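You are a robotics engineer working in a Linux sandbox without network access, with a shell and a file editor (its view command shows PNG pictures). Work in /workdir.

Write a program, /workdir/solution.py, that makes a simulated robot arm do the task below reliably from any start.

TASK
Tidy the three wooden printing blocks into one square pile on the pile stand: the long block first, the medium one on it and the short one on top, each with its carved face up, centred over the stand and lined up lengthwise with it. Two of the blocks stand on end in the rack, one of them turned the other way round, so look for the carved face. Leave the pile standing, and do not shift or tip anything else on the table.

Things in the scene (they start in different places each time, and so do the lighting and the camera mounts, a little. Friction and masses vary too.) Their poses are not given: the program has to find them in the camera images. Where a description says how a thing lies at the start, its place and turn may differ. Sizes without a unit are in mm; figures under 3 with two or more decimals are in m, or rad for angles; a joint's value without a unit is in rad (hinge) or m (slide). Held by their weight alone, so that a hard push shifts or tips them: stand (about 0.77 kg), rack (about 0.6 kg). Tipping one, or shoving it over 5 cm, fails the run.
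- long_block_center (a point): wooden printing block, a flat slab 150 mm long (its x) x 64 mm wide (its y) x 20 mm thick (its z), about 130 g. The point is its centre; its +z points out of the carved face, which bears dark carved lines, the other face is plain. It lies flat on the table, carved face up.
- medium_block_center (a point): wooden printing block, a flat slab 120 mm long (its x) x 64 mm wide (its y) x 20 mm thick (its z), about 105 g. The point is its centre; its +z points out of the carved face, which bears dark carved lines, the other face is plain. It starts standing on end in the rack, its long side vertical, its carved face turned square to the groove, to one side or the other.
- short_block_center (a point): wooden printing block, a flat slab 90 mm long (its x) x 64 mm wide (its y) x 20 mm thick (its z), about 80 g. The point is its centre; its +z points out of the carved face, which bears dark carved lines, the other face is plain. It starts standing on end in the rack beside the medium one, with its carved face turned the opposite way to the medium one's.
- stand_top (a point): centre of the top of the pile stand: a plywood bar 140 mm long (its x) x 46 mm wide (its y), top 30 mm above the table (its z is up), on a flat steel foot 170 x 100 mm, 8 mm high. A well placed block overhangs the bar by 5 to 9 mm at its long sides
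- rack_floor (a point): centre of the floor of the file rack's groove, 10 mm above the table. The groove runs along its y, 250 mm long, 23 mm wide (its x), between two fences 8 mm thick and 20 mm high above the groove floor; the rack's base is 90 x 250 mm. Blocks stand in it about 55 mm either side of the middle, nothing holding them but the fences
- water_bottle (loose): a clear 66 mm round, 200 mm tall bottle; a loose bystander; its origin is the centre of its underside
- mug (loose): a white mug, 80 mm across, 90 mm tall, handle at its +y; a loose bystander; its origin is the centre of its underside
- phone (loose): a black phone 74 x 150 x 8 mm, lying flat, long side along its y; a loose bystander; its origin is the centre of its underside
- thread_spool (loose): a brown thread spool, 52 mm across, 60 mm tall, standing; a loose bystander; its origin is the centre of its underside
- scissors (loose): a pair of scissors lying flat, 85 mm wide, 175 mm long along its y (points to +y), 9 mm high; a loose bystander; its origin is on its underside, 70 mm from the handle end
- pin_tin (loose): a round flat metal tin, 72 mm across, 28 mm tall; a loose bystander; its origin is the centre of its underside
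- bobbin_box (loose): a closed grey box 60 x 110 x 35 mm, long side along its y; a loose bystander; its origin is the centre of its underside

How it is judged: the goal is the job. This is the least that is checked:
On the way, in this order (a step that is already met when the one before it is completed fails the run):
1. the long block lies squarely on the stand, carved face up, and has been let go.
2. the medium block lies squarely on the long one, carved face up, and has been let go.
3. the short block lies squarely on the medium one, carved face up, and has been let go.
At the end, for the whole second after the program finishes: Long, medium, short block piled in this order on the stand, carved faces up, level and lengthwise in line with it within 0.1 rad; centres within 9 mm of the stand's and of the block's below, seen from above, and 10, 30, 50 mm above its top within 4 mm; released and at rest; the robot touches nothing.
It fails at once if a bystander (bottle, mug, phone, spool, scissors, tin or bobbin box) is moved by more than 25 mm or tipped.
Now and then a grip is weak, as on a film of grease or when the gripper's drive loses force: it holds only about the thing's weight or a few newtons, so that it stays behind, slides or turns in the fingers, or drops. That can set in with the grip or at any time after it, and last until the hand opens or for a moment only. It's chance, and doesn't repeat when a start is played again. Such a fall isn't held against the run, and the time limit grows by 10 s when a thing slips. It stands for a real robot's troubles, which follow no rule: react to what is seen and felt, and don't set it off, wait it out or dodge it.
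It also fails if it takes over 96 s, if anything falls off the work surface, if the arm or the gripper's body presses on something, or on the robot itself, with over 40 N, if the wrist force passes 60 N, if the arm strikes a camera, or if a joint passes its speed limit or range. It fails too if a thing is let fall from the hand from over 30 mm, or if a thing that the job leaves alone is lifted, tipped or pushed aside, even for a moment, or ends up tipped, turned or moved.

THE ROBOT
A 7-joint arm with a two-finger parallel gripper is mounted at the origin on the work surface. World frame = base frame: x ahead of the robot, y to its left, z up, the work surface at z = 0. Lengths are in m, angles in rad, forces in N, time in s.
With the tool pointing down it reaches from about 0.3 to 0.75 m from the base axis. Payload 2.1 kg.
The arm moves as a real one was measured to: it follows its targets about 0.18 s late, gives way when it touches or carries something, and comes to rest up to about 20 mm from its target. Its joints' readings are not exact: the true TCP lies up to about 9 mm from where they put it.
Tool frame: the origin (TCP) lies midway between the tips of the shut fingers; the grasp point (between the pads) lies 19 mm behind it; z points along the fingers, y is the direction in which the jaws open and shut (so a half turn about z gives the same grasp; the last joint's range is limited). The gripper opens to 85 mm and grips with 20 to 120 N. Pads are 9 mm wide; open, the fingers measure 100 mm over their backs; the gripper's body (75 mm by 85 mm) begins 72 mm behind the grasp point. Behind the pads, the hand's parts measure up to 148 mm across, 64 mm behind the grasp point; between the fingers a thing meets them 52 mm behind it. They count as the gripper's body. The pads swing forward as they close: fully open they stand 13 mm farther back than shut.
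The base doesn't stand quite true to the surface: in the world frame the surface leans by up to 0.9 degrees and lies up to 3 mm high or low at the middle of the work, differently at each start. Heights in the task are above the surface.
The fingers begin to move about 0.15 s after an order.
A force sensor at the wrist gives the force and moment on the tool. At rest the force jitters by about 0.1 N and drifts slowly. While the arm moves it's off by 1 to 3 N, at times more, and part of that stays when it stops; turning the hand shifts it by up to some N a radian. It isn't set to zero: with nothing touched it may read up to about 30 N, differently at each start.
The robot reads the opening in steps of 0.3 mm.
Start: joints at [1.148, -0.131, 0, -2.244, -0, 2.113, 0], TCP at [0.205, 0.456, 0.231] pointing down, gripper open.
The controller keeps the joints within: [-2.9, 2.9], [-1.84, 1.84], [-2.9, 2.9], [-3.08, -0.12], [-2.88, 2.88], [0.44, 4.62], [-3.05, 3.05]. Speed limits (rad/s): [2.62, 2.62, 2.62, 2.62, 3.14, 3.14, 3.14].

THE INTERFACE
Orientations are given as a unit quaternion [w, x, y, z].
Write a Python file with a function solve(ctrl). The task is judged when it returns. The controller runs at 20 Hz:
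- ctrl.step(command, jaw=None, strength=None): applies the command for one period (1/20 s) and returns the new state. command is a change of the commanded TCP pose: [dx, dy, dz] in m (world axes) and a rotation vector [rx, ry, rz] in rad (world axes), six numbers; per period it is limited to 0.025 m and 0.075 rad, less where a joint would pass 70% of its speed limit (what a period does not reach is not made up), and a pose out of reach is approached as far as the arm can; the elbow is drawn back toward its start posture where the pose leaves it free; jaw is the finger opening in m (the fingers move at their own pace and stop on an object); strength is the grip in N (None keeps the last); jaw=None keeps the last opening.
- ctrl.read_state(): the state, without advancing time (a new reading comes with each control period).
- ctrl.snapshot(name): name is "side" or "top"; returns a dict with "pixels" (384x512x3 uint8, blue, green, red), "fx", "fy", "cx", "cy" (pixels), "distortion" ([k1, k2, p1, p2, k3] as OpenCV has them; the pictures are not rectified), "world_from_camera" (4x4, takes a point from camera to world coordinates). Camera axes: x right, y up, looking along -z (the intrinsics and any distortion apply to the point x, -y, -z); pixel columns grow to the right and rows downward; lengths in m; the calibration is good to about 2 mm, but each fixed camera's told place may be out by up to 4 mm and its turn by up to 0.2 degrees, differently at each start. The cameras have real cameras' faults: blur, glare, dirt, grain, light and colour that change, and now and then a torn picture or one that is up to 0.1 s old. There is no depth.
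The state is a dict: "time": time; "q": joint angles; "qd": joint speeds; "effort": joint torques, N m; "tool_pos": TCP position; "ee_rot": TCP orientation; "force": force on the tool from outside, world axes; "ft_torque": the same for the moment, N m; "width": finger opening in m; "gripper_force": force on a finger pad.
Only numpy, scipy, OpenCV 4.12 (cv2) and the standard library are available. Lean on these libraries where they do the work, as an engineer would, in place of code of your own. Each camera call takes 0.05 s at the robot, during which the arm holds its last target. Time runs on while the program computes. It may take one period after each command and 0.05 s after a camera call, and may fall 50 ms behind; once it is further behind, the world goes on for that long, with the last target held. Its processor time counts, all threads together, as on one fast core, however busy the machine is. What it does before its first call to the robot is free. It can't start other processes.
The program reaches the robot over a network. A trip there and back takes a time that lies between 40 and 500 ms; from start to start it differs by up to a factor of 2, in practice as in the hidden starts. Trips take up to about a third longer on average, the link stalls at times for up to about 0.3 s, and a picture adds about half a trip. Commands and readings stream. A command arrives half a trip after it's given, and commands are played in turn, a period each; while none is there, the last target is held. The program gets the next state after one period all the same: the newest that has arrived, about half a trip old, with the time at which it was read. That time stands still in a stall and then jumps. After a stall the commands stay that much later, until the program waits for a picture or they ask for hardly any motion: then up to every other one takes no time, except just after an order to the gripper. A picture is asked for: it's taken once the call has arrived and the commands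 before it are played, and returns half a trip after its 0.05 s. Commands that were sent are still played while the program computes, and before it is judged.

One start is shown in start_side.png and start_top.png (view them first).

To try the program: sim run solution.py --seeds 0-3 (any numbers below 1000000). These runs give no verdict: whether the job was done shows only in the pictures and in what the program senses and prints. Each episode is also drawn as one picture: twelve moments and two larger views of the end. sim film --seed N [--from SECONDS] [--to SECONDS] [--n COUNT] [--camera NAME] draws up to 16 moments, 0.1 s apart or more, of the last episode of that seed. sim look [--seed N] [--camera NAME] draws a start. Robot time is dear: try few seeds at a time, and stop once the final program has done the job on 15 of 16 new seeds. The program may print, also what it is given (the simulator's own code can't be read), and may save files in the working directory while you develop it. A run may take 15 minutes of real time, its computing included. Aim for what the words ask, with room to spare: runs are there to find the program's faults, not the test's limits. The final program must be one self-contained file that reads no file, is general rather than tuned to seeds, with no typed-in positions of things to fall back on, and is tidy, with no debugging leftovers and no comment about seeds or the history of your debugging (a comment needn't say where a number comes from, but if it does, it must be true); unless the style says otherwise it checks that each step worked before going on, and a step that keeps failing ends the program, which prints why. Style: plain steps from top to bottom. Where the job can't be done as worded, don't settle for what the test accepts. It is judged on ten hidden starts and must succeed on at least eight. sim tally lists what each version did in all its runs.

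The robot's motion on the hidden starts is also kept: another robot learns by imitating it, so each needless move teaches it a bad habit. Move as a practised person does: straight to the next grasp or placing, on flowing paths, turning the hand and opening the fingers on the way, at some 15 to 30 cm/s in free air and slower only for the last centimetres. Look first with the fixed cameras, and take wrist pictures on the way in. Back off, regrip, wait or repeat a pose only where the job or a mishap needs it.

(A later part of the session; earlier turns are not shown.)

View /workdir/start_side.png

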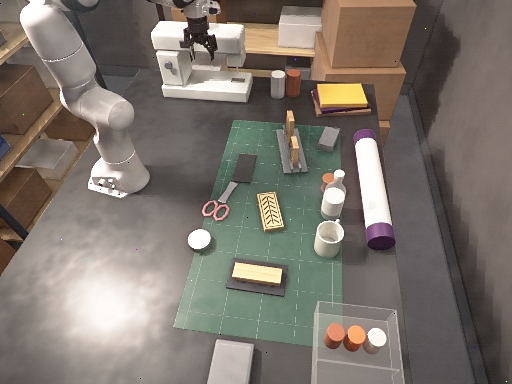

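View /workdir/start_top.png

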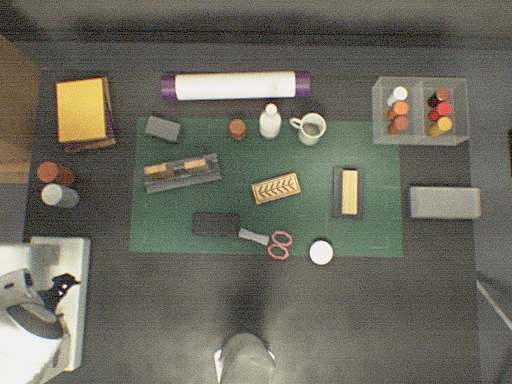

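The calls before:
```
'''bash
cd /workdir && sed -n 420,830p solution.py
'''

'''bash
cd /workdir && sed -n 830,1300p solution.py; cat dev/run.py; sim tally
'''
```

```text
            raise Mishap("the stand is not to be seen")
        stands = [fit_level(view, guess, STAND) for view in views]

        fits = []
        for _, guess in search_outlines([(edge_maps(views, THICK), LENGTH["long"], WIDTH)], 5):
            fits.append([match_carving(view, "long", moved(guess, UP * THICK / 2), 0.008) for view in views])
        best = max(fits, key=lambda fit: fit[0][0] + fit[1][0])
        seen = [i for i in (0, 1) if best[i][0] > MATCH]
        if not seen:
            raise Mishap("the long block is not to be seen")

        # Shift the cameras so that they agree: in y at the stand, in x on the sharper carving.
        apart = stands[1].p - stands[0].p
        if len(seen) == 2:
            apart[0] = best[1][1].p[0] - best[0][1].p[0]
        steps = np.array([apart * TRUST_SIDE, apart * (TRUST_SIDE - 1)])
        cameras.align(views, steps)
        self.stand = Pose(stands[1].p + steps[1], mean_turn(stands))
        poses = [moved(best[i][1], steps[i]) for i in seen]
        self.blocks["long"] = Pose(triangulate(zip([views[i] for i in seen], poses), poses[0], (1, 1, 0.003)),
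                                   mean_turn(poses))
        note("  long", [round(float(b[0]), 2) for b in best], self.blocks["long"].p.round(4), "stand", self.stand.p.round(3))
        self.spare = self.blocks["long"].p * [1, 1, 0]  # free table, once the long block has left it

        fits = []
        for outline, guess in search_outlines([(low, *RACK[0][0][:2])], 3):
            racks = [fit_level(view, guess, RACK[:1]) for view in views]
            for side in (-RACK_SLOT, RACK_SLOT):
                play = np.arange(-12, 13) * MM
                medium = find_slot(views, racks, "medium", side + play, [in_rack("short", -side)])
                short = find_slot(views, racks, "short", play - side, [in_rack("medium", side)])
                fits.append(((medium[0] + short[0] + outline) / 3, racks, {"medium": medium[1], "short": short[1]}))
        score, racks, slots = max(fits, key=lambda fit: fit[0])
        note("  rack", np.round(sorted(f[0] for f in fits)[-3:], 2), np.round((racks[1].p - racks[0].p) * 1e3, 1))
        if score < 0.3:
            raise Mishap("the blocks in the rack are not to be seen")
        evidence = medium_facing(views, racks, slots)
        if abs(evidence) < 0.25:
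            evidence += 2 * medium_facing(cameras.look(5), racks, slots)
        note("  evidence", round(evidence * np.sign(racks[0].R[:, 1] @ racks[0].p), 2))
        rack = Pose(triangulate(zip(views, racks), racks[0], (1, 1, 0.002)), mean_turn(racks))
        for name, facing in (("medium", 1), ("short", -1)):
            self.blocks[name] = standing_pose(rack, name, slots[name], np.copysign(1, evidence) * facing)

    def target(self, name):
        """The block's place in the pile."""
        return moved(self.stand, UP * (STAND_TOP + (NAMES.index(name) + 0.5) * THICK))

    def squarely(self, name, block):
        """Whether the block lies in its place, well within what is asked."""
        layer, target = NAMES.index(name), self.target(name)
        below = self.blocks[NAMES[layer - 1]] if layer else self.stand
        apart = max(np.linalg.norm((block.p - other.p)[:2]) for other in (self.stand, below))
        return (apart < 0.0065 and abs(block.p[2] - target.p[2]) < 0.006 and block.R[2, 2] > np.cos(0.12)
                and abs(block.R[:, 0] @ target.R[:, 1]) < 0.07)


# ---------------------------------------------------------------- looking for a block that got away

def shifted(pose, x):
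    """The pose moved by x[:3] and turned by x[3:], along and about its own axes."""
    return compose(pose, Pose(np.array(x[:3]), turn(x[3:])))


def outline_scorer(views, name, pose, balls, before=(None, None)):
    """A function that rates poses near this one by the block's edges, less those seen before."""
    seen = []
    for view, old in zip(views, before):
        pieces = visible_edges(view, pose, slab(name))
        clear = view.clear(pieces @ pose.R.T + pose.p, balls).all(1)
        if clear.mean() > 0.3:
            seen.append((view, old, pieces[clear], clear.mean()))
    total = max(sum(share for *_, share in seen), 1.0)
    return lambda p: sum(share * (edge_score(view, p, pieces) - (edge_score(old, p, pieces) / 2 if old else 0))
                         for view, old, pieces, share in seen) / total


def fit_outline(views, name, guesses, axes, balls, before=(None, None)):
    """The best (score, pose) near the guesses, each a list of poses that are turned alike."""
    ranked = []
    for group in guesses:
        rate = outline_scorer(views, name, group[0], balls, before)
        ranked.append((*max(((rate(pose), pose) for pose in group), key=lambda r: r[0]), rate))
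    fits, steps = [], np.diag([0.003] * 3 + [0.05] * 3)[axes]
    for _, pose, rate in sorted(ranked, key=lambda r: -r[0])[:3]:
        score, x = climb(lambda x: rate(shifted(pose, x @ steps)), np.ones(len(axes)))
        fits.append((score, shifted(pose, x @ steps)))
    return max(fits, key=lambda fit: fit[0])


def find_in_place(views, name, last, balls):
    """The block, if it still lies face up about where it was last known to be."""
    if last.R[2, 2] > 0.98:
        sightings = sight_block(views, name, last, 0.025, balls, np.radians([-12, -6, 0, 6, 12]), 0.6)
        if sightings:
            block = Pose(triangulate(sightings, last, (0.03, 0.03, 0.002)), mean_turn([s[1] for s in sightings]))
            if abs(block.p[2] - last.p[2]) < 0.005:
                return block
    return None


def find_anywhere(views, scene, name, balls):
    """The block, lying, leaning or standing wherever there are new edges of its shape."""
    length, fits = LENGTH[name], []

    def new_edges(n, z):
        return np.maximum(edge_maps(views[:n], z) - edge_maps(scene.views[:n], z) / 2, 0)

    for _, guess in search_outlines([(new_edges(1, 0.03), length - 0.003, WIDTH)], 4):
        face = moved(guess, UP * 0.03)
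        ray = (views[0].eye - face.p) / (views[0].eye - face.p)[2]
        guesses = []
        for pitch in np.radians(np.arange(-40, 41, 8)):
            for roll in np.radians([-30, -15, 0, 15, 30]):
                R = face.R @ turn([0, pitch, 0]) @ turn([roll, 0, 0])
                lowest = np.abs(R[2]) @ slab(name)[0][0] / 2 + R[2, 2] * THICK / 2 - 0.004
                heights = np.arange(lowest, lowest + (0.085 if pitch == roll == 0 else 0.03), 0.004)
                guesses.append([Pose(face.p + ray * (z - 0.03) - R[:, 2] * THICK / 2, R) for z in heights])
        fits.append(fit_outline(views, name, guesses, list(range(6)), balls, scene.views))
    for _, guess in search_outlines([(new_edges(2, length), WIDTH, THICK)], 2):
        block = compose(moved(guess, UP * length / 2), Pose(np.zeros(3), ON_END))
        fits.append(fit_outline(views, name, [[block]], [0, 1, 2, 3], balls, scene.views))

    last = scene.blocks[name]
    found = [block for score, block in fits if score > 0.2]
    if is_standing(last):
        near = [shifted(last, (0, y, z, 0, 0, 0)) for y in np.arange(-12, 13) * 0.003 for z in (-0.003, 0, 0.003)]
        found.append(fit_outline(views, name, [near], [1, 2, 3], balls)[1])

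    def inside_another(block):
        return any((np.abs((block.p - other.p) @ other.R) < np.array(slab(n)[0][0]) / 2).all()
                   for n, other in scene.blocks.items() if n != name)

    fits = [(outline_scorer(views, name, block, balls)(block), block) for block in found if not inside_another(block)]
    note("  anywhere", [(round(float(s), 2), np.round(b.p, 3).tolist(), np.round(b.R[2], 2).tolist()) for s, b in fits])
    score, block = max(fits, key=lambda fit: fit[0], default=(0, None))
    if score < 0.3:
        return None
    if is_standing(block):
        carved_side = block.R[:, 2] @ last.R[:, 2] > 0
    else:
        carved_side = bool(sight_block(views, name, block, 0.008, balls))
    return block if carved_side else turned_over(block)


# ---------------------------------------------------------------- the arm

PERIOD = 0.05
START = np.array([1.148, -0.131, 0, -2.244, 0, 2.113, 0])
LINKS = [(0, .333, 0), (0, 0, -1), (0, .316, 1), (.0825, 0, 1), (-.0825, .384, -1), (0, 0, 1), (.088, 0, 1)]
TOOL = 0.298426
SHORTEST_SPAN, LONGEST_SPAN = 0.24, 0.702  # from shoulder to wrist, clear of the elbow's limits
LOWEST = np.array([-2.9, -1.84, -2.9, -3.08, -2.88, 0.44, -3.05])
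HIGHEST = np.array([2.9, 1.84, 2.9, -0.12, 2.88, 4.62, 3.05])
SPEED_LIMITS = np.array([2.62] * 4 + [3.14] * 3)
JOINT_SPEED = 0.45 * SPEED_LIMITS
SPEED, TURN_SPEED, SIDE_ACCELERATION, RAMP_TIME = 0.28, 1.1, 0.9, 0.5
# How the arm follows its targets, fitted to logged motion.
JOINT_STIFFNESS = np.diag([93.0, 49.5, 123, 18.7, 103, 53.4, 19.2])
TOOL_STIFFNESS = np.diag([220.0] * 3 + [11.3] * 3)
JOINT_DAMPING = np.diag([12.0, 8.8, 15.8, 4.2, 9.7, 5.6, 2.1])
TOOL_DAMPING = np.diag([16.0] * 3 + [1.8] * 3)
JOINT_INERTIA = 0.15 * np.eye(7)
ELBOW_MASS, HAND_MASS = 7.8, 3.8
FRICTION = np.array([0.79, 1.06, 0.75, 0.88, 2.15, 1.27, 0.64])
SAG = np.array([0.5, 1.43, 0.2, -0.45, 0.11, 0.06, 0.04])
ELBOW_PULL = np.array([0, 0.037, 0.037, 0.037, 0.008, 0.038, 0.006])


def chain(q):
    """The seven joint frames (4x4) of the arm, from its link lengths and quarter twists."""
    frames, T = [], np.eye(4)
    for (a, d, twist), c, s in zip(LINKS, np.cos(q), np.sin(q)):
        k = 1 - abs(twist)
        T = T @ np.array([[c, -s, 0, a], [s * k, c * k, -twist, -twist * d],
                          [s * twist, c * twist, k, k * d], [0, 0, 0, 1]])
        frames.append(T)
    return np.array(frames)


def kinematics(q):
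    """The TCP pose and its Jacobian."""
    frames = chain(q)
    axes, origins = frames[:, :3, 2], frames[:, :3, 3]
    p = origins[-1] + TOOL * axes[-1]
    return Pose(p, frames[-1, :3, :3]), np.vstack([np.cross(axes, p - origins).T, axes.T])


def gap(target, pose):
    return np.r_[target.p - pose.p, turn_vector(target.R @ pose.R.T)]


def inertia(q):
    frames = chain(q)
    axes, origins = frames[:, :3, 2], frames[:, :3, 3]
    M = JOINT_INERTIA
    for mass, point, joints in ((ELBOW_MASS, origins[3], 3), (HAND_MASS, origins[6] + 0.15 * axes[6], 7)):
        J = np.cross(axes, point - origins).T * (np.arange(7) < joints)
        M = M + mass * J.T @ J
    return M


def follow(q, target, drift=0.0, damping=None):
    """The joints that the controller picks for a nearby target, and the Jacobian there."""
    if damping is None:
        # With the hand in line with the forearm, a sideways lean would spin the wrist.
        damping = 3e-4 + 0.006 * np.exp(-((q[5] - np.pi) / 0.22) ** 2)
    pose, J = kinematics(q)
    free = np.linalg.svd(J)[2][-1]
    q = q + free * (free @ (ELBOW_PULL * (START - q) + drift))
    for _ in range(2):
        pose, J = kinematics(q)
        q = q + J.T @ np.linalg.solve(J @ J.T + damping * np.eye(6), gap(target, pose))
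    return q, J


def displaced(pose, step):
    return Pose(pose.p + step[:3], turn(step[3:]) @ pose.R)


def to_polar(pose):
    """Bearing, radius and height; the hand's outward lean, sideways lean and spin."""
    bearing = heading(pose.p)
    pitch, side, spin = Rotation.from_matrix(turn(-UP * bearing) @ pose.R * [1, -1, -1]).as_euler("YXZ")
    return np.array([bearing, np.hypot(*pose.p[:2]), pose.p[2], -pitch, side, spin])


def from_polar(c):
    R = turn(UP * c[0]) @ turn([0, -c[3], 0]) @ turn([c[4], 0, 0]) @ turn(UP * c[5])
    return Pose(np.array([c[1] * np.cos(c[0]), c[1] * np.sin(c[0]), c[2]]), R * [1, -1, -1])


def wrist_place(radius, height, lean):
    """For a hand that leans in the arm's plane: how far the wrist is out from and above the shoulder."""
    return (radius - TOOL * np.sin(lean) - 0.088 * np.cos(lean),
            height + TOOL * np.cos(lean) - 0.088 * np.sin(lean) - 0.333)


def wrist_bend(r, z, lean):
    """Joint 6 for that place of the wrist."""
    upper, fore, span = np.hypot(0.316, 0.0825), np.hypot(0.384, 0.0825), np.hypot(r, z)
    corner = np.arccos(np.clip((fore ** 2 + span ** 2 - upper ** 2) / (2 * fore * span), -1, 1))
    return lean + corner - np.arctan2(z, r) + np.arctan2(0.0825, 0.384) + np.pi / 2


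def lean_limits(p):
    """How far the hand can lean inward and outward with its TCP at p."""
    leans = np.radians(np.arange(-45, 75, 0.5))
    r, z = wrist_place(np.hypot(p[0], p[1]), p[2], leans)
    possible = leans[(np.hypot(r, z) < LONGEST_SPAN) & (wrist_bend(r, z, leans) < HIGHEST[5] - 0.09)]
    if not len(possible):
        raise GiveUp("a block lies out of reach")
    return -possible.min(), min(possible.max(), MOST_LEAN_OUT)


def curve(poses):
    """A smooth polar path from the first pose to the last, drawn toward those between."""
    points = np.array([to_polar(pose) for pose in poses])
    degree = min(2, len(points) - 1)
    knots = np.r_[[0] * degree, np.linspace(0, 1, len(points) - degree + 1), [1] * degree]
    path = BSpline(knots, points, degree)(np.linspace(0, 1, 14 * len(points)))
    # Bulge outward where the elbow would fold too far.
    r, z = wrist_place(*path[:, 1:4].T)
    bulge = np.maximum(np.sqrt(np.maximum(SHORTEST_SPAN ** 2 - z ** 2, 0)) - r, 0)
    path[:, 1] += np.maximum(bulge - np.linspace(bulge[0], bulge[-1], len(path)), 0)
    # Where the hand comes into line with the forearm it must not lean sideways, or the wrist flips.
    bend = wrist_bend(r, z, path[:, 3]) - np.pi
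    if bend[0] * bend[-1] < 0:
        path[:, 4] = sum(path[i, 4] * smoothstep((bend / bend[i] - 0.15) / 0.85) for i in (0, -1))
    return path


class Arm:
    """Leads the TCP along smooth paths, making up for the arm's lag, friction and sag."""

    def __init__(self, ctrl):
        self.ctrl = ctrl
        self.state = ctrl.read_state()
        self.goal = kinematics(START)[0]
        self.sent = START         # the joints that the controller has been asked for
        self.offset = np.zeros(3)
        self.rub = np.zeros(7)    # which way each joint's friction acts, from -1 to 1
        self.trim = np.zeros(6)   # the remaining error, learnt on the way
        self.load = 0.0           # the weight in the hand
        self.held = None          # the pose, in the hand, of the block that it holds
        self.stalled = 0          # periods without news from the robot
        self.late = 0             # periods by which a stall has put the commands back
        self.goals = deque([self.goal] * 14, 14)
        self.joints = deque([START] * 4, 4)
        self.forces = deque([self.state["force"]] * 12, 12)
        self.places = deque([self.state["tool_pos"]] * 3, 3)

    def reading(self):
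        return Pose(np.array(self.state["tool_pos"]),
                    Rotation.from_quat(self.state["ee_rot"], scalar_first=True).as_matrix())

    def pose(self):
        return moved(self.reading(), self.offset)

    def aim(self):
        return moved(self.goal, self.offset)

    def holds(self):
        return abs(self.state["width"] - (WIDTH - 0.002)) < 0.006

    def balls(self):
        """Balls that cover the hand and the arm, to tell what they hide from a camera."""
        tool, joints = self.pose(), chain(self.state["q"])[:, :3, 3] + self.offset
        y = self.state["width"] / 2 + 0.004
        hand = [(0, s * y, -back, 0.007) for s in (-1, 1) for back in np.arange(0.012, 0.07, 0.007)]
        for side, back in ((y + 0.008, 0.078), (y + 0.008, 0.097), (0.04, 0.12), (0.02, 0.105)):
            hand += [(0, s * side, -back, 0.019) for s in (-1, 1)]
        hand += [(0, 0, -back, 0.043) for back in (0.135, 0.16, 0.185, 0.215, 0.25)]
        hand += [(0.045, 0.045, -0.22, 0.035), (0, 0, -TOOL, 0.055)]
        balls = [(*(tool.p + tool.R @ ball[:3]), ball[3]) for ball in hand]
        for a, b in zip(joints[1:5], joints[2:5]):
            balls += [(*p, 0.075) for p in np.linspace(a, b, 7)]
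        return np.array(balls)

    def step(self, goal, steer=True, **gripper):
        """One period toward a goal in the robot's own frame."""
        self.goal = goal
        self.goals.append(goal)
        older, q = self.joints[-2], self.joints[-1]
        drift = 0.05 * (self.state["q"] - self.joints[0])
        newer, J = follow(q, goal, drift)
        self.joints.append(newer)
        speed, acceleration = (newer - older) / (2 * PERIOD), (newer - 2 * q + older) / PERIOD ** 2
        self.rub = np.clip(self.rub + np.clip((newer - q) / 0.002, -0.7, 0.7), -1, 1)
        torque = (inertia(q) @ acceleration + (JOINT_DAMPING + J.T @ TOOL_DAMPING @ J) @ speed
                  + FRICTION * self.rub - SAG + J[2] * self.load)
        lead = np.linalg.solve(JOINT_STIFFNESS + J.T @ TOOL_STIFFNESS @ J, torque)
        self.lead = J @ lead
        # Ask only for motion that the joints can make in a period, so that none of it is lost.
        turns = follow(self.sent, displaced(kinematics(q + lead)[0], self.trim), drift)[0] - self.sent
        turns /= max(1, np.abs(turns / (0.65 * PERIOD * SPEED_LIMITS)).max())
        sent = kinematics(self.sent)[0]
        change = gap(kinematics(self.sent + turns)[0], sent)
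        turns /= max(1, np.linalg.norm(change[:3]) / 0.024, np.linalg.norm(change[3:]) / 0.073)
        self.sent = self.sent + turns
        change = gap(kinematics(self.sent)[0], sent)
        before, self.state = self.state, self.ctrl.step(change, **gripper)
        self.stalled = self.stalled + 1 if self.state["time"] <= before["time"] else 0
        self.late = max(self.late, self.stalled)
        if self.stalled:
            return
        self.forces.append(self.state["force"])
        self.places.append(self.state["tool_pos"])
        if steer:
            # The arm runs some periods late, so only its distance from the recent path is an error.
            tool, scale = self.reading(), np.array([1, 1, 1, 0.2, 0.2, 0.2])
            gaps = np.array([gap(g, tool) for g in list(self.goals)[-7 - self.late:-2]])
            pace = np.linalg.norm((gaps[-1] - gaps[0]) * scale) / ((len(gaps) - 1) * PERIOD)
            gaps = np.concatenate([np.linspace(a, b, 12) for a, b in zip(gaps, gaps[1:])])
            error, slack = gaps[np.linalg.norm(gaps * scale, axis=1).argmin()], 0.0005 / scale
            self.trim += 0.1 / (1 + (pace / 0.12) ** 2) * (error - np.clip(error, -slack, slack))

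    def push(self):
        """The force that has come onto the hand in the last half second."""
        return self.forces[-1] - np.median(list(self.forces)[:6], axis=0)

    def wait(self, periods, steer=True, **gripper):
        for _ in range(periods):
            self.step(self.goal, steer, **gripper)
            gripper = {}

    def open(self):
        """Open the fingers, and wait until they are clear of a block."""
        for _ in range(30):
            if self.state["width"] > WIDTH + 0.004:
                return
            self.wait(1, steer=False, jaw=OPEN)
        raise GiveUp("the fingers do not open")

    def settle(self, tolerance):
        """Wait until the hand is still and near its goal."""
        for _ in range(40):
            self.wait(1)
            miss = np.linalg.norm(self.goal.p - self.reading().p)
            if miss < tolerance and np.linalg.norm(self.places[-1] - self.places[0]) < 0.0012:
                return
        if miss > tolerance + 0.005:
            raise Mishap("the arm did not reach its target")

    def stop_here(self):
        """Take the place where the hand was stopped as its goal."""
        self.goal = Pose(self.reading().p, self.goal.R)
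        self.goals.extend([self.goal] * 14)
        self.joints.extend([follow(self.joints[-1], self.goal, damping=1e-5)[0]] * 4)
        self.rub *= 0.5

    def brake(self):
        pace = gap(self.goals[-1], self.goals[-2])
        for share in 1 - smoothstep(np.arange(1, 8) / 7):
            self.step(displaced(self.goal, share * pace))

    def plan(self, poses, leave=(0, 0.1), arrive=(0, 0.08)):
        """Goals, one a period, along a curve; leave and arrive are (distance, speed) of its slow ends."""
        path = curve([self.goal] + [moved(pose, -self.offset) for pose in poses])
        poses = [from_polar(c) for c in path]
        joints = [self.joints[-1]]
        for pose in poses:
            joints.append(follow(joints[-1], pose)[0])
        joints = np.array(joints[1:])
        if (np.abs(gap(poses[-1], kinematics(joints[-1])[0])).max() > 0.005
                or (joints < LOWEST + 0.02).any() or (joints > HIGHEST - 0.02).any()):
            raise Mishap("the path is out of the arm's reach")
        steps = np.array([gap(b, a) for a, b in zip(poses, poses[1:])])
        length = np.linalg.norm(steps[:, :3], axis=1) + 1e-6
        done = np.cumsum(length) - length / 2
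        bend = np.linalg.norm(np.gradient(steps[:, :3] / length[:, None], axis=0), axis=1) / length
```

```text
        bend = np.linalg.norm(np.gradient(steps[:, :3] / length[:, None], axis=0), axis=1) / length
        speed = np.clip(np.sqrt(SIDE_ACCELERATION / (bend + 1e-6)), 0.12, SPEED)
        for (zone, slow), distance in ((leave, done), (arrive, length.sum() - done)):
            speed = np.minimum(speed, np.sqrt(slow ** 2 + 1.2 * np.maximum(distance - zone, 0)))
        joint_time = maximum_filter1d((np.abs(np.diff(joints, axis=0)) / JOINT_SPEED).max(1), 3)
        times = np.max([length / speed, np.linalg.norm(steps[:, 3:], axis=1) / TURN_SPEED, joint_time], 0)
        clock = np.r_[0, np.cumsum(times)]
        ticks = np.r_[np.arange(0, clock[-1], PERIOD), clock[-1]]
        path = np.array([np.interp(ticks, clock, c) for c in path.T]).T
        # A moving average over the ramp time eases the start, the end and every change of pace.
        window = np.hanning(round(RAMP_TIME / PERIOD) + 2)[1:-1]
        path = np.pad(path, ((len(window) - 2, len(window) - 1), (0, 0)), "edge")
        return [from_polar(c) for c in np.array([np.convolve(c, window / window.sum(), "valid") for c in path.T]).T]

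    def move(self, poses, leave=(0, 0.1), arrive=(0, 0.08), feel=False, **gripper):
        """Move along a curve. With feel, stop at a touch from below near its end: True if so."""
        goals = self.plan(poses, leave, arrive)
        self.forces.extend([self.state["force"]] * 12)
        for goal in goals + [goals[-1]] * (5 + self.late) * feel:
            self.step(goal, **gripper)
            gripper = {}
            if self.load and not self.holds():
                self.brake()
                raise Mishap("the block slipped out of the fingers")
            near = np.linalg.norm(self.reading().p - goals[-1].p) < arrive[0] + 0.012
            if feel and near and self.push()[2] > 2.8:
                self.stop_here()
                return True
            if np.linalg.norm(self.push()) > 12:
                self.stop_here()
                self.wait(8, steer=False)
                raise Mishap("the hand bumped into something")
        return False

    def look(self, cameras, count=1):
        """Pictures with the hand at rest, and the balls that cover the robot in them."""
        views = cameras.look(count)
        self.state, self.late = self.ctrl.read_state(), 0
        return views, self.balls()


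# ---------------------------------------------------------------- grips and routes

CRUISE_RADIUS = 0.50    # the hand travels inside this, away from the tall things at the back
TRIES = 6
HOVER = 0.040           # the height over its place at which a held block is measured


def jaws_tangent(tool):
    """Whether the hand is the way round that keeps the last joint near the middle of its range."""
    return tool.R[:, 1] @ np.cross(UP, tool.p) < 0


def grip_on(name, block, target, shift=(0, 0)):
    """The hand's pose on a block, for laying it face up on the target or, if it lies face down,
    for standing it on end there. In a quarter turn of the block the hand leans inward at one
    place and outward at the other, and the two leans add up to that turn."""
    along, normal = block.R[:, 0], block.R[:, 2]
    (in_here, out_here), (in_there, out_there) = lean_limits(block.p), lean_limits(target.p)
    inward = min(max(LEAN_IN, np.pi / 2 - out_there), in_here)
    if is_standing(block):
        along = along * np.sign(along[2])
        if normal @ outward(block.p) > 0:
            lean = np.pi / 2 - inward
        else:
            lean = max(min(LEAN_IN, in_there), np.pi / 2 - out_here)
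    elif normal[2] < 0:
        along, normal, lean = along * np.sign(along @ outward(block.p)), -normal, inward
    else:
        lean = 0.0
    inset = min(LENGTH[name] / 2 + 0.004 * np.sin(lean), (THROAT - 0.012 * np.cos(lean)) / (np.sin(lean) + 1e-6))
    z, y = -normal * np.cos(lean) - along * np.sin(lean), np.cross(normal, along)
    tips = (block.p + along * (LENGTH[name] * (0.5 + shift[0]) - inset) + y * shift[1]
            + normal * (TIP_CLEAR + 0.0045 * np.sin(lean) - THICK / 2))
    tool = Pose(tips + z * TIP_BACK, np.c_[np.cross(y, z), y, z])
    return tool if jaws_tangent(tool) else Pose(tool.p, tool.R * [-1, -1, 1])


def hand_for(block, held):
    """The hand's pose that puts the held block there, or there turned half round."""
    tool = compose(block, inverse(held))
    return tool if jaws_tangent(tool) else compose(Pose(block.p, turn(UP * np.pi) @ block.R), inverse(held))


def seat_for(name, target, held):
    """The hand's pose that sets the held block down as the target, and the block's slope then.

    Where the hand cannot lean far enough, the block is set down one edge first."""
    tool = hand_for(target, held)
    lean = np.arctan2(-tool.R[:, 2] @ np.cross(tool.R[:, 1], UP), -tool.R[2, 2])
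    most_in, most_out = lean_limits(tool.p)
    slope = np.clip(lean, -min(most_in, MOST_LEAN_IN), most_out) - lean
    sloped = Pose(target.p, turn(tool.R[:, 1] * slope) @ target.R)
    sloped = moved(sloped, UP * (half_height(name, sloped) - half_height(name, target)))
    return hand_for(sloped, held), abs(slope)


def route(start, end, rise, drop, height, step_out=False):
    """Poses that lead straight up by rise, across at the height, and straight down by drop.

    With step_out the hand gains that height, drawing toward the base, before it goes sideways."""
    if np.linalg.norm((end.p - start.p)[:2]) < 0.04 and np.linalg.norm(gap(end, start)[3:]) < 0.4:
        if start.p[2] > end.p[2] + drop or not drop:
            return [Pose(np.r_[end.p[:2], max(start.p[2], end.p[2])], end.R), end]
    a, b = to_polar(start), to_polar(end)
    poses = [moved(start, UP * rise * k) for k in (0.7, 1.3) if rise]
    if step_out:
        back = np.cross(start.R[:, 1], UP) * np.clip(a[1] - 0.5, 0, 0.05)
        out = to_polar(Pose(np.r_[(start.p + back)[:2], height], start.R))
        poses.append(from_polar(np.r_[out[:3], out[3:] + (b - a)[3:] * 0.12]))
    for share, turned in ((0.2, 0.27), (0.5, 0.55), (0.8, 0.85)):
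        p = start.p + (end.p - start.p) * share
        angles = (a + (b - a) * turned)[3:]
        # A hand that leans far outward needs room for the wrist; any other keeps to the near side.
        far, radius = smoothstep((angles[0] - 0.4) / 0.6), np.hypot(p[0], p[1])
        kept = np.clip(radius, 0.38 + 0.17 * far, CRUISE_RADIUS + 0.08 * far)
        radius += (kept - radius) * (1.0 if share == 0.5 or kept > radius else 0.6)
        z = max(height, (a[2] + rise) * (1 - share) + (b[2] + drop) * share)
        poses.append(from_polar([heading(p), radius, z, *angles]))
    return poses + [moved(end, UP * drop * k) for k in (1.3, 0.7) if drop] + [end]


def tallest_between(scene, start, end, leaving=None):
    """The height of the tallest block at a bearing between two places, or of the stand."""
    low, high = sorted([heading(start.p), heading(end.p)])
    return max([STAND_TOP] + [block.p[2] + half_height(name, block) for name, block in scene.blocks.items()
                              if name != leaving and low - 0.1 < heading(block.p) < high + 0.1])


# ---------------------------------------------------------------- the steps

class FingerLanded(Mishap):
    """A finger came down on something."""


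def pick(arm, scene, name, shift):
    """Go to the block and grip it."""
    block, start = scene.blocks[name], arm.aim()
    face_down = block.R[2, 2] < -0.6
    grip = grip_on(name, block, Pose(scene.spare + UP * 0.05, block.R) if face_down else scene.target(name), shift)
    top = block.p[2] + half_height(name, block)
    rise = 0.025 if start.p[2] < 0.1 else 0.0
    height = max(tallest_between(scene, start, grip) + 0.035, 0.11)
    if top < THICK + 0.007 and abs(block.R[2, 2]) > 0.997:
        # On the table, let the open fingertips find its height.
        touch = moved(grip, UP * (grip.R[2, 2] * TIP_BACK - TIP_CLEAR))
        way = route(start, moved(touch, -UP * 0.014), rise, 0.06, height)
        if not arm.move(way, (rise, 0.12), (0.028, 0.035), feel=True, jaw=OPEN):
            raise Mishap("the fingers did not find the table")
        early = arm.pose().p[2] - touch.p[2]
        note("  table touch", round(early * 1e3, 1), gap(arm.pose(), touch).round(4))
        if early > 0.014:
            raise FingerLanded("a finger came down on something")
        arm.offset[2] -= early
        # The pads swing forward as they close, so the hand rises meanwhile.
        closing = arm.plan([moved(arm.aim(), UP * (grip.p[2] - touch.p[2]))])[1:-1]
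        for i, goal in enumerate(closing):
            arm.step(goal, steer=False, **(SHUT if i == 2 else {}))
    else:
        way = route(start, grip, rise, top - grip.p[2] + 0.02, height)
        if arm.move(way, (rise, 0.12), (0.015, 0.06), feel=not is_standing(block), jaw=OPEN):
            if arm.pose().p[2] > grip.p[2] + 0.004:
                raise FingerLanded("a finger came down on something")
        arm.settle(0.004)
        arm.wait(4, steer=False, **SHUT)
    for _ in range(24):
        if arm.state["gripper_force"] > 0.7 * GRIP_FORCE:
            break
        arm.wait(1, steer=False)
    note("  grip", round(arm.state["width"] * 1e3, 1), round(arm.state["gripper_force"]), gap(arm.pose(), grip).round(4))
    if not arm.holds():
        raise Mishap("the fingers did not close on the block")
    if arm.state["gripper_force"] < 0.2 * GRIP_FORCE:
        raise Mishap("the grip is too weak to lift with")
    arm.load = BLOCK_WEIGHT * LENGTH[name]
    held = compose(inverse(arm.pose()), block)
    # The pads centre the block and square it to themselves.
    side = np.sign(held.R[1, 1])
    arm.held = Pose(held.p * [1, 0, 1], turn([0, np.arctan2(held.R[0, 2], held.R[2, 2]), 0]) * [side, side, 1])


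def carry(arm, scene, name, held, end):
    """Bring the held block up, round and over to where the hand is to be."""
    start = arm.aim()
    block = compose(start, held)
    hang = start.p[2] - block.p[2] + half_height(name, block)
    height = max(tallest_between(scene, start, end, name) + hang + 0.025, 0.115)
    rise = 0.035 if is_standing(block) else 0.015
    way = (end.p - start.p)[:2] / (np.linalg.norm((end.p - start.p)[:2]) + 1e-6)
    hemmed_in = any(other.p[2] > block.p[2] - half_height(name, block) + 0.01
                    and np.linalg.norm((other.p - block.p)[:2] - 0.09 * way) < 0.09
                    for n, other in scene.blocks.items() if n != name)
    arm.move(route(start, end, rise, 0, height, hemmed_in), (rise * 0.7, 0.1))


def fit_in_hand(views, name, block, tool, balls):
    """The pose of a block that may have slid or turned between the pads, by its outline."""
    pads = tool.p - tool.R[:, 2] * (TIP_BACK + 0.008)
    guesses = []
    for angle in np.radians(np.arange(-90, 91, 5)):
        R = turn(tool.R[:, 1] * angle)
        swung = Pose(pads + R @ (block.p - pads), R @ block.R)
        guesses.append([shifted(swung, (x, 0, z, 0, 0, 0))
                        for x in np.arange(-9, 10) * 0.004 for z in (-0.008, -0.004, 0, 0.004)])
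    score, swung = fit_outline(views, name, guesses, [0, 2, 4], balls)
    unmoved_score, unmoved = fit_outline(views, name, [guesses[len(guesses) // 2]], [0, 2], balls)
    note("  in hand", round(score, 2), gap(swung, block).round(3), round(unmoved_score, 2), gap(unmoved, block).round(3))
    if score > max(unmoved_score + 0.04, 0.28):
        return swung
    return unmoved if unmoved_score > 0.28 else block


def measure_held(arm, cameras, name, lateral_doubt):
    """Correct arm.held by what the cameras see. Returns False if they see a face with no carving."""
    arm.settle(0.012)
    for count in (1, 2):
        views, balls = arm.look(cameras, count)
        if not arm.holds():
            raise Mishap("it slipped out of the fingers")
        tool = arm.pose()
        block = compose(tool, arm.held)
        sightings = sight_block(views, name, block, 0.022, balls)
        if sightings and all(abs(turn_vector(block.R.T @ pose.R)[2]) < 0.07 for _, pose in sightings):
            break
    else:
        block = fit_in_hand(views, name, block, tool, balls)
        arm.held = compose(inverse(tool), block)
        sightings = sight_block(views, name, block, 0.01, balls)
        if not sightings:
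            return block.R[2, 2] < 0.95 or not any(readable(view, name, block, balls) for view in views)
    held = arm.held
    # Across the jaws the block is centred, so a miss that way is the arm's own.
    doubt = (0.01, lateral_doubt, 0.0025 if abs(held.R[2, 2]) > 0.98 else 0.005)
    miss = (triangulate(sightings, block, doubt) - block.p) @ block.R
    note("  hover miss", np.round(miss * 1e3, 1))
    arm.offset += block.R[:, 1] * miss[1]
    arm.held = moved(held, held.R @ (miss * [1, 0, 1]))
    return True


def set_down(arm, seat, reach):
    """Lower the held block until it touches, within reach of the seat's height, and let go."""
    above = arm.aim().p[2] - seat.p[2]
    way = [moved(seat, UP * above * 0.65), moved(seat, UP * above * 0.25), moved(seat, -UP * reach)]
    if not arm.move(way, arrive=(1.7 * reach, 0.035), feel=True):
        raise Mishap("the block did not come to rest on anything")
    note("  seat", gap(arm.pose(), seat).round(4))
    arm.load = 0.0
    arm.wait(4, steer=False, jaw=OPEN)


def put_aside(arm, scene, name, held):
    """Set the held block down on the free spot, on end or flat, to be gripped anew."""
    along = -held.R[2, 0]  # positive if the block's x points toward the hand
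    yaw = heading(scene.spare)
    poses = [level(*scene.spare[:2], THICK / 2, yaw),
             compose(level(*scene.spare[:2], LENGTH[name] / 2, yaw + np.pi / 2), Pose(np.zeros(3), ON_END))]
    if held.R[2, 2] > 0:
        poses[0] = turned_over(poses[0])
    if along < 0:
        poses[1] = Pose(poses[1].p, poses[1].R * [-1, -1, 1])
    # On end is the way to turn a block over, and the safe one for a hand that would lean far.
    seat, _ = seat_for(name, poses[int(abs(along) > 0.3)], held)
    carry(arm, scene, name, held, moved(seat, UP * HOVER))
    set_down(arm, seat, 0.016)
    scene.blocks[name] = compose(seat, held)


def place(arm, cameras, scene, name):
    """Carry the held block over the pile, line it up by sight, set it down and check it."""
    layer, target = NAMES.index(name), scene.target(name)
    if layer:
        target = moved(target, (scene.blocks[NAMES[layer - 1]].p - target.p) * [0.4, 0.4, 0])
    for _ in range(2):
        hover = moved(seat_for(name, target, arm.held)[0], UP * HOVER)
        carry(arm, scene, name, arm.held, hover)
        if not measure_held(arm, cameras, name, 0.0025 if layer else 0.005):
            arm.held = turned_over(arm.held)
            if name == "medium" and is_standing(scene.blocks["medium"]):
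                scene.blocks["short"] = turned_over(scene.blocks["short"])
            raise Mishap("it shows its plain face")
        seat, slope = seat_for(name, target, arm.held)
        if slope > 0.15:
            raise Mishap("it has turned in the fingers")
        if np.linalg.norm(gap(seat, hover)[3:]) < 0.15:
            break
    set_down(arm, seat, 0.012)
    if abs(arm.held.R[2, 2]) > 0.98:
        arm.offset[2] -= np.clip(arm.pose().p[2] - seat.p[2], -0.005, 0.005)
    let_go_at = compose(arm.pose(), arm.held).p
    scene.blocks[name] = Pose(np.r_[let_go_at[:2], target.p[2]], target.R)
    if name != NAMES[-1]:
        check_pile(arm, cameras, scene, name)
        arm.offset += target.R[:, 1] * ((scene.blocks[name].p - let_go_at) @ target.R[:, 1]) / 2


def check_pile(arm, cameras, scene, name):
    """Make sure that the block lies squarely on top of the pile with its carved face up."""
    for count in (1, 2):
        target = scene.target(name)
        views, balls = arm.look(cameras, count)
        sightings = sight_block(views, name, target, 0.022, balls)
        if sightings:
            scene.blocks[name] = Pose(triangulate(sightings, target, (0.03, 0.03, 0.0005)), sightings[0][1].R)
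            if scene.squarely(name, scene.blocks[name]):
                return
        elif count == 2 and not any(readable(view, name, target, balls) for view in views):
            # In glare, go by the outline.
            score, scene.blocks[name] = fit_outline(views, name, [[scene.blocks[name]]], [0, 1, 5], balls)
            if score > 0.2 and scene.squarely(name, scene.blocks[name]):
                return
    raise Mishap("the block does not lie squarely on the pile")


def lift_clear(arm, distance):
    """Draw the open hand up, and a little toward the base."""
    arm.open()
    here = arm.aim()
    back = outward(here.p) * (-0.3 if here.R[:, 2] @ outward(here.p) < 0.5 else 0.0)
    arm.move([moved(here, UP * distance / 2), moved(here, (UP + back) * distance)], (0.02, 0.1))
    arm.settle(0.015)


def find_again(arm, cameras, scene, name):
    """See where the block has got to: from here if it has stayed put, else from further back."""
    here, block = arm.aim(), scene.blocks[name]
    views, balls = arm.look(cameras)
    found = find_in_place(views, name, block, balls)
    if found is None:
        if np.hypot(*here.p[:2]) > 0.34:
            # Stand back where the arm hides nothing of the mat from the top camera.
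            aside = from_polar([heading(here.p), 0.33, 0.2, 0, 0, 0])
            arm.move([moved(here, UP * 0.04), moved(here, UP * max(0.06, 0.17 - here.p[2])), aside], (0.02, 0.1))
            arm.settle(0.015)
        views, balls = arm.look(cameras, 2)
        found = find_in_place(views, name, block, balls) or find_anywhere(views, scene, name, balls)
        if found is None:
            raise Mishap("it is nowhere to be seen in a pose that it can be gripped in")
    scene.blocks[name] = found
    note("  found", found.p.round(3), found.R[2].round(2))


def recover(arm, cameras, scene, layer):
    """After a mishap, free the hand and look again. Returns the layer to go on with."""
    name = NAMES[layer]
    if arm.load and arm.holds():
        put_aside(arm, scene, name, arm.held)
    arm.load = 0.0
    arm.open()
    find_again(arm, cameras, scene, name)
    if layer and np.linalg.norm((scene.blocks[name].p - scene.stand.p)[:2]) > 0.08:
        below = NAMES[layer - 1]
        find_again(arm, cameras, scene, below)
        if not scene.squarely(below, scene.blocks[below]):
            return layer - 1
    return layer


def note(*words):
    print(*words)


def first_look(cameras):
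    for _ in range(TRIES):
        try:
            return Scene(cameras)
        except Mishap as mishap:
            reason = mishap
    raise GiveUp(reason)


def build_pile(arm, cameras):
    scene = first_look(cameras)
    # Where a finger meets something, the next grip is shifted along the block and across it.
    shifts = deque([(0, 0), (0.2, 0.006), (-0.2, -0.006)])
    layer, failures, in_trouble = 0, dict.fromkeys(NAMES, 0), False
    while layer < len(NAMES):
        try:
            if in_trouble:
                layer, in_trouble = recover(arm, cameras, scene, layer), False
            name = NAMES[layer]
            note(name, round(arm.state["time"], 1))
            if not scene.squarely(name, scene.blocks[name]):
                pick(arm, scene, name, shifts[0])
                if scene.blocks[name].R[2, 2] < -0.6:
                    raise Mishap("it lies face down and must be stood on end first")
                place(arm, cameras, scene, name)
            if name == NAMES[-1]:
                lift_clear(arm, 0.07)
                check_pile(arm, cameras, scene, name)
            layer += 1
            shifts = deque(sorted(shifts, key=lambda shift: abs(shift[0])))
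        except Mishap as mishap:
            name, in_trouble = NAMES[layer], True
            print(f"{name} block: {mishap}", round(arm.state["time"], 1))
            failures[name] += 1
            if failures[name] >= TRIES:
                raise GiveUp(f"the {name} block went wrong {TRIES} times") from mishap
            if isinstance(mishap, FingerLanded):
                shifts.rotate(-1)


def solve(ctrl):
    cv2.setNumThreads(1)
    try:
        build_pile(Arm(ctrl), Cameras(ctrl))
        print("The pile stands.")
    except GiveUp as reason:
        print(f"Stopped: {reason}.")
import sys,pickle,time,traceback; sys.path.insert(0,'/workdir')
import numpy as np, solution as S
np.set_printoptions(suppress=True,linewidth=200)
class Spy:
    def __init__(s,c): s.c=c; s.log=[]; s.snaps=[]; s.arm=None
    def read_state(s): return s.c.read_state()
    def step(s,d,**k):
        st=s.c.step(d,**k); a=s.arm
        s.log.append(dict(d=np.array(d),k=k,st=st,goal=tuple(a.goal),trim=a.trim.copy(),lead=a.lead.copy(),q=a.joints[-1],off=a.offset.copy(),load=a.load)); return st
    def snapshot(s,n):
        d=s.c.snapshot(n); s.snaps.append((n,d,len(s.log),s.c.read_state())); return d
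def solve(ctrl):
    spy=Spy(ctrl); init=S.Arm.__init__
    def f(self,c): init(self,c); spy.arm=self
    S.Arm.__init__=f
    try: S.solve(spy)
    except Exception: print(traceback.format_exc()[-700:])
    S.Arm.__init__=init
    n='/workdir/data/run_%d.pkl'%(time.time()*10%1e7); print(n)
    pickle.dump(dict(log=spy.log,snaps=spy.snaps),open(n,'wb'))
version 1, dev/cap.py: 2 runs, on seeds 0-1; peak wrist force 0 N, highest fall 0 mm, largest shift of a thing to be left alone 0 mm
version 2, dev/cap.py: 14 runs, on seeds 2-15; peak wrist force 0 N, highest fall 0 mm, largest shift of a thing to be left alone 0 mm
version 3, dev/exp1.py: 1 runs, on seeds 3; peak wrist force 14 N, highest fall 0 mm, largest shift of a thing to be left alone 0 mm
version 4, dev/run.py: 1 runs, on seeds 3; peak wrist force 13 N, highest fall 0 mm, largest shift of a thing to be left alone 4 mm
version 5, dev/run.py: 11 runs, on seeds 3,7-8,16-21; peak wrist force 19 N, highest fall 11 mm, largest shift of a thing to be left alone 4 mm
The program as it stands hasn't run.
```

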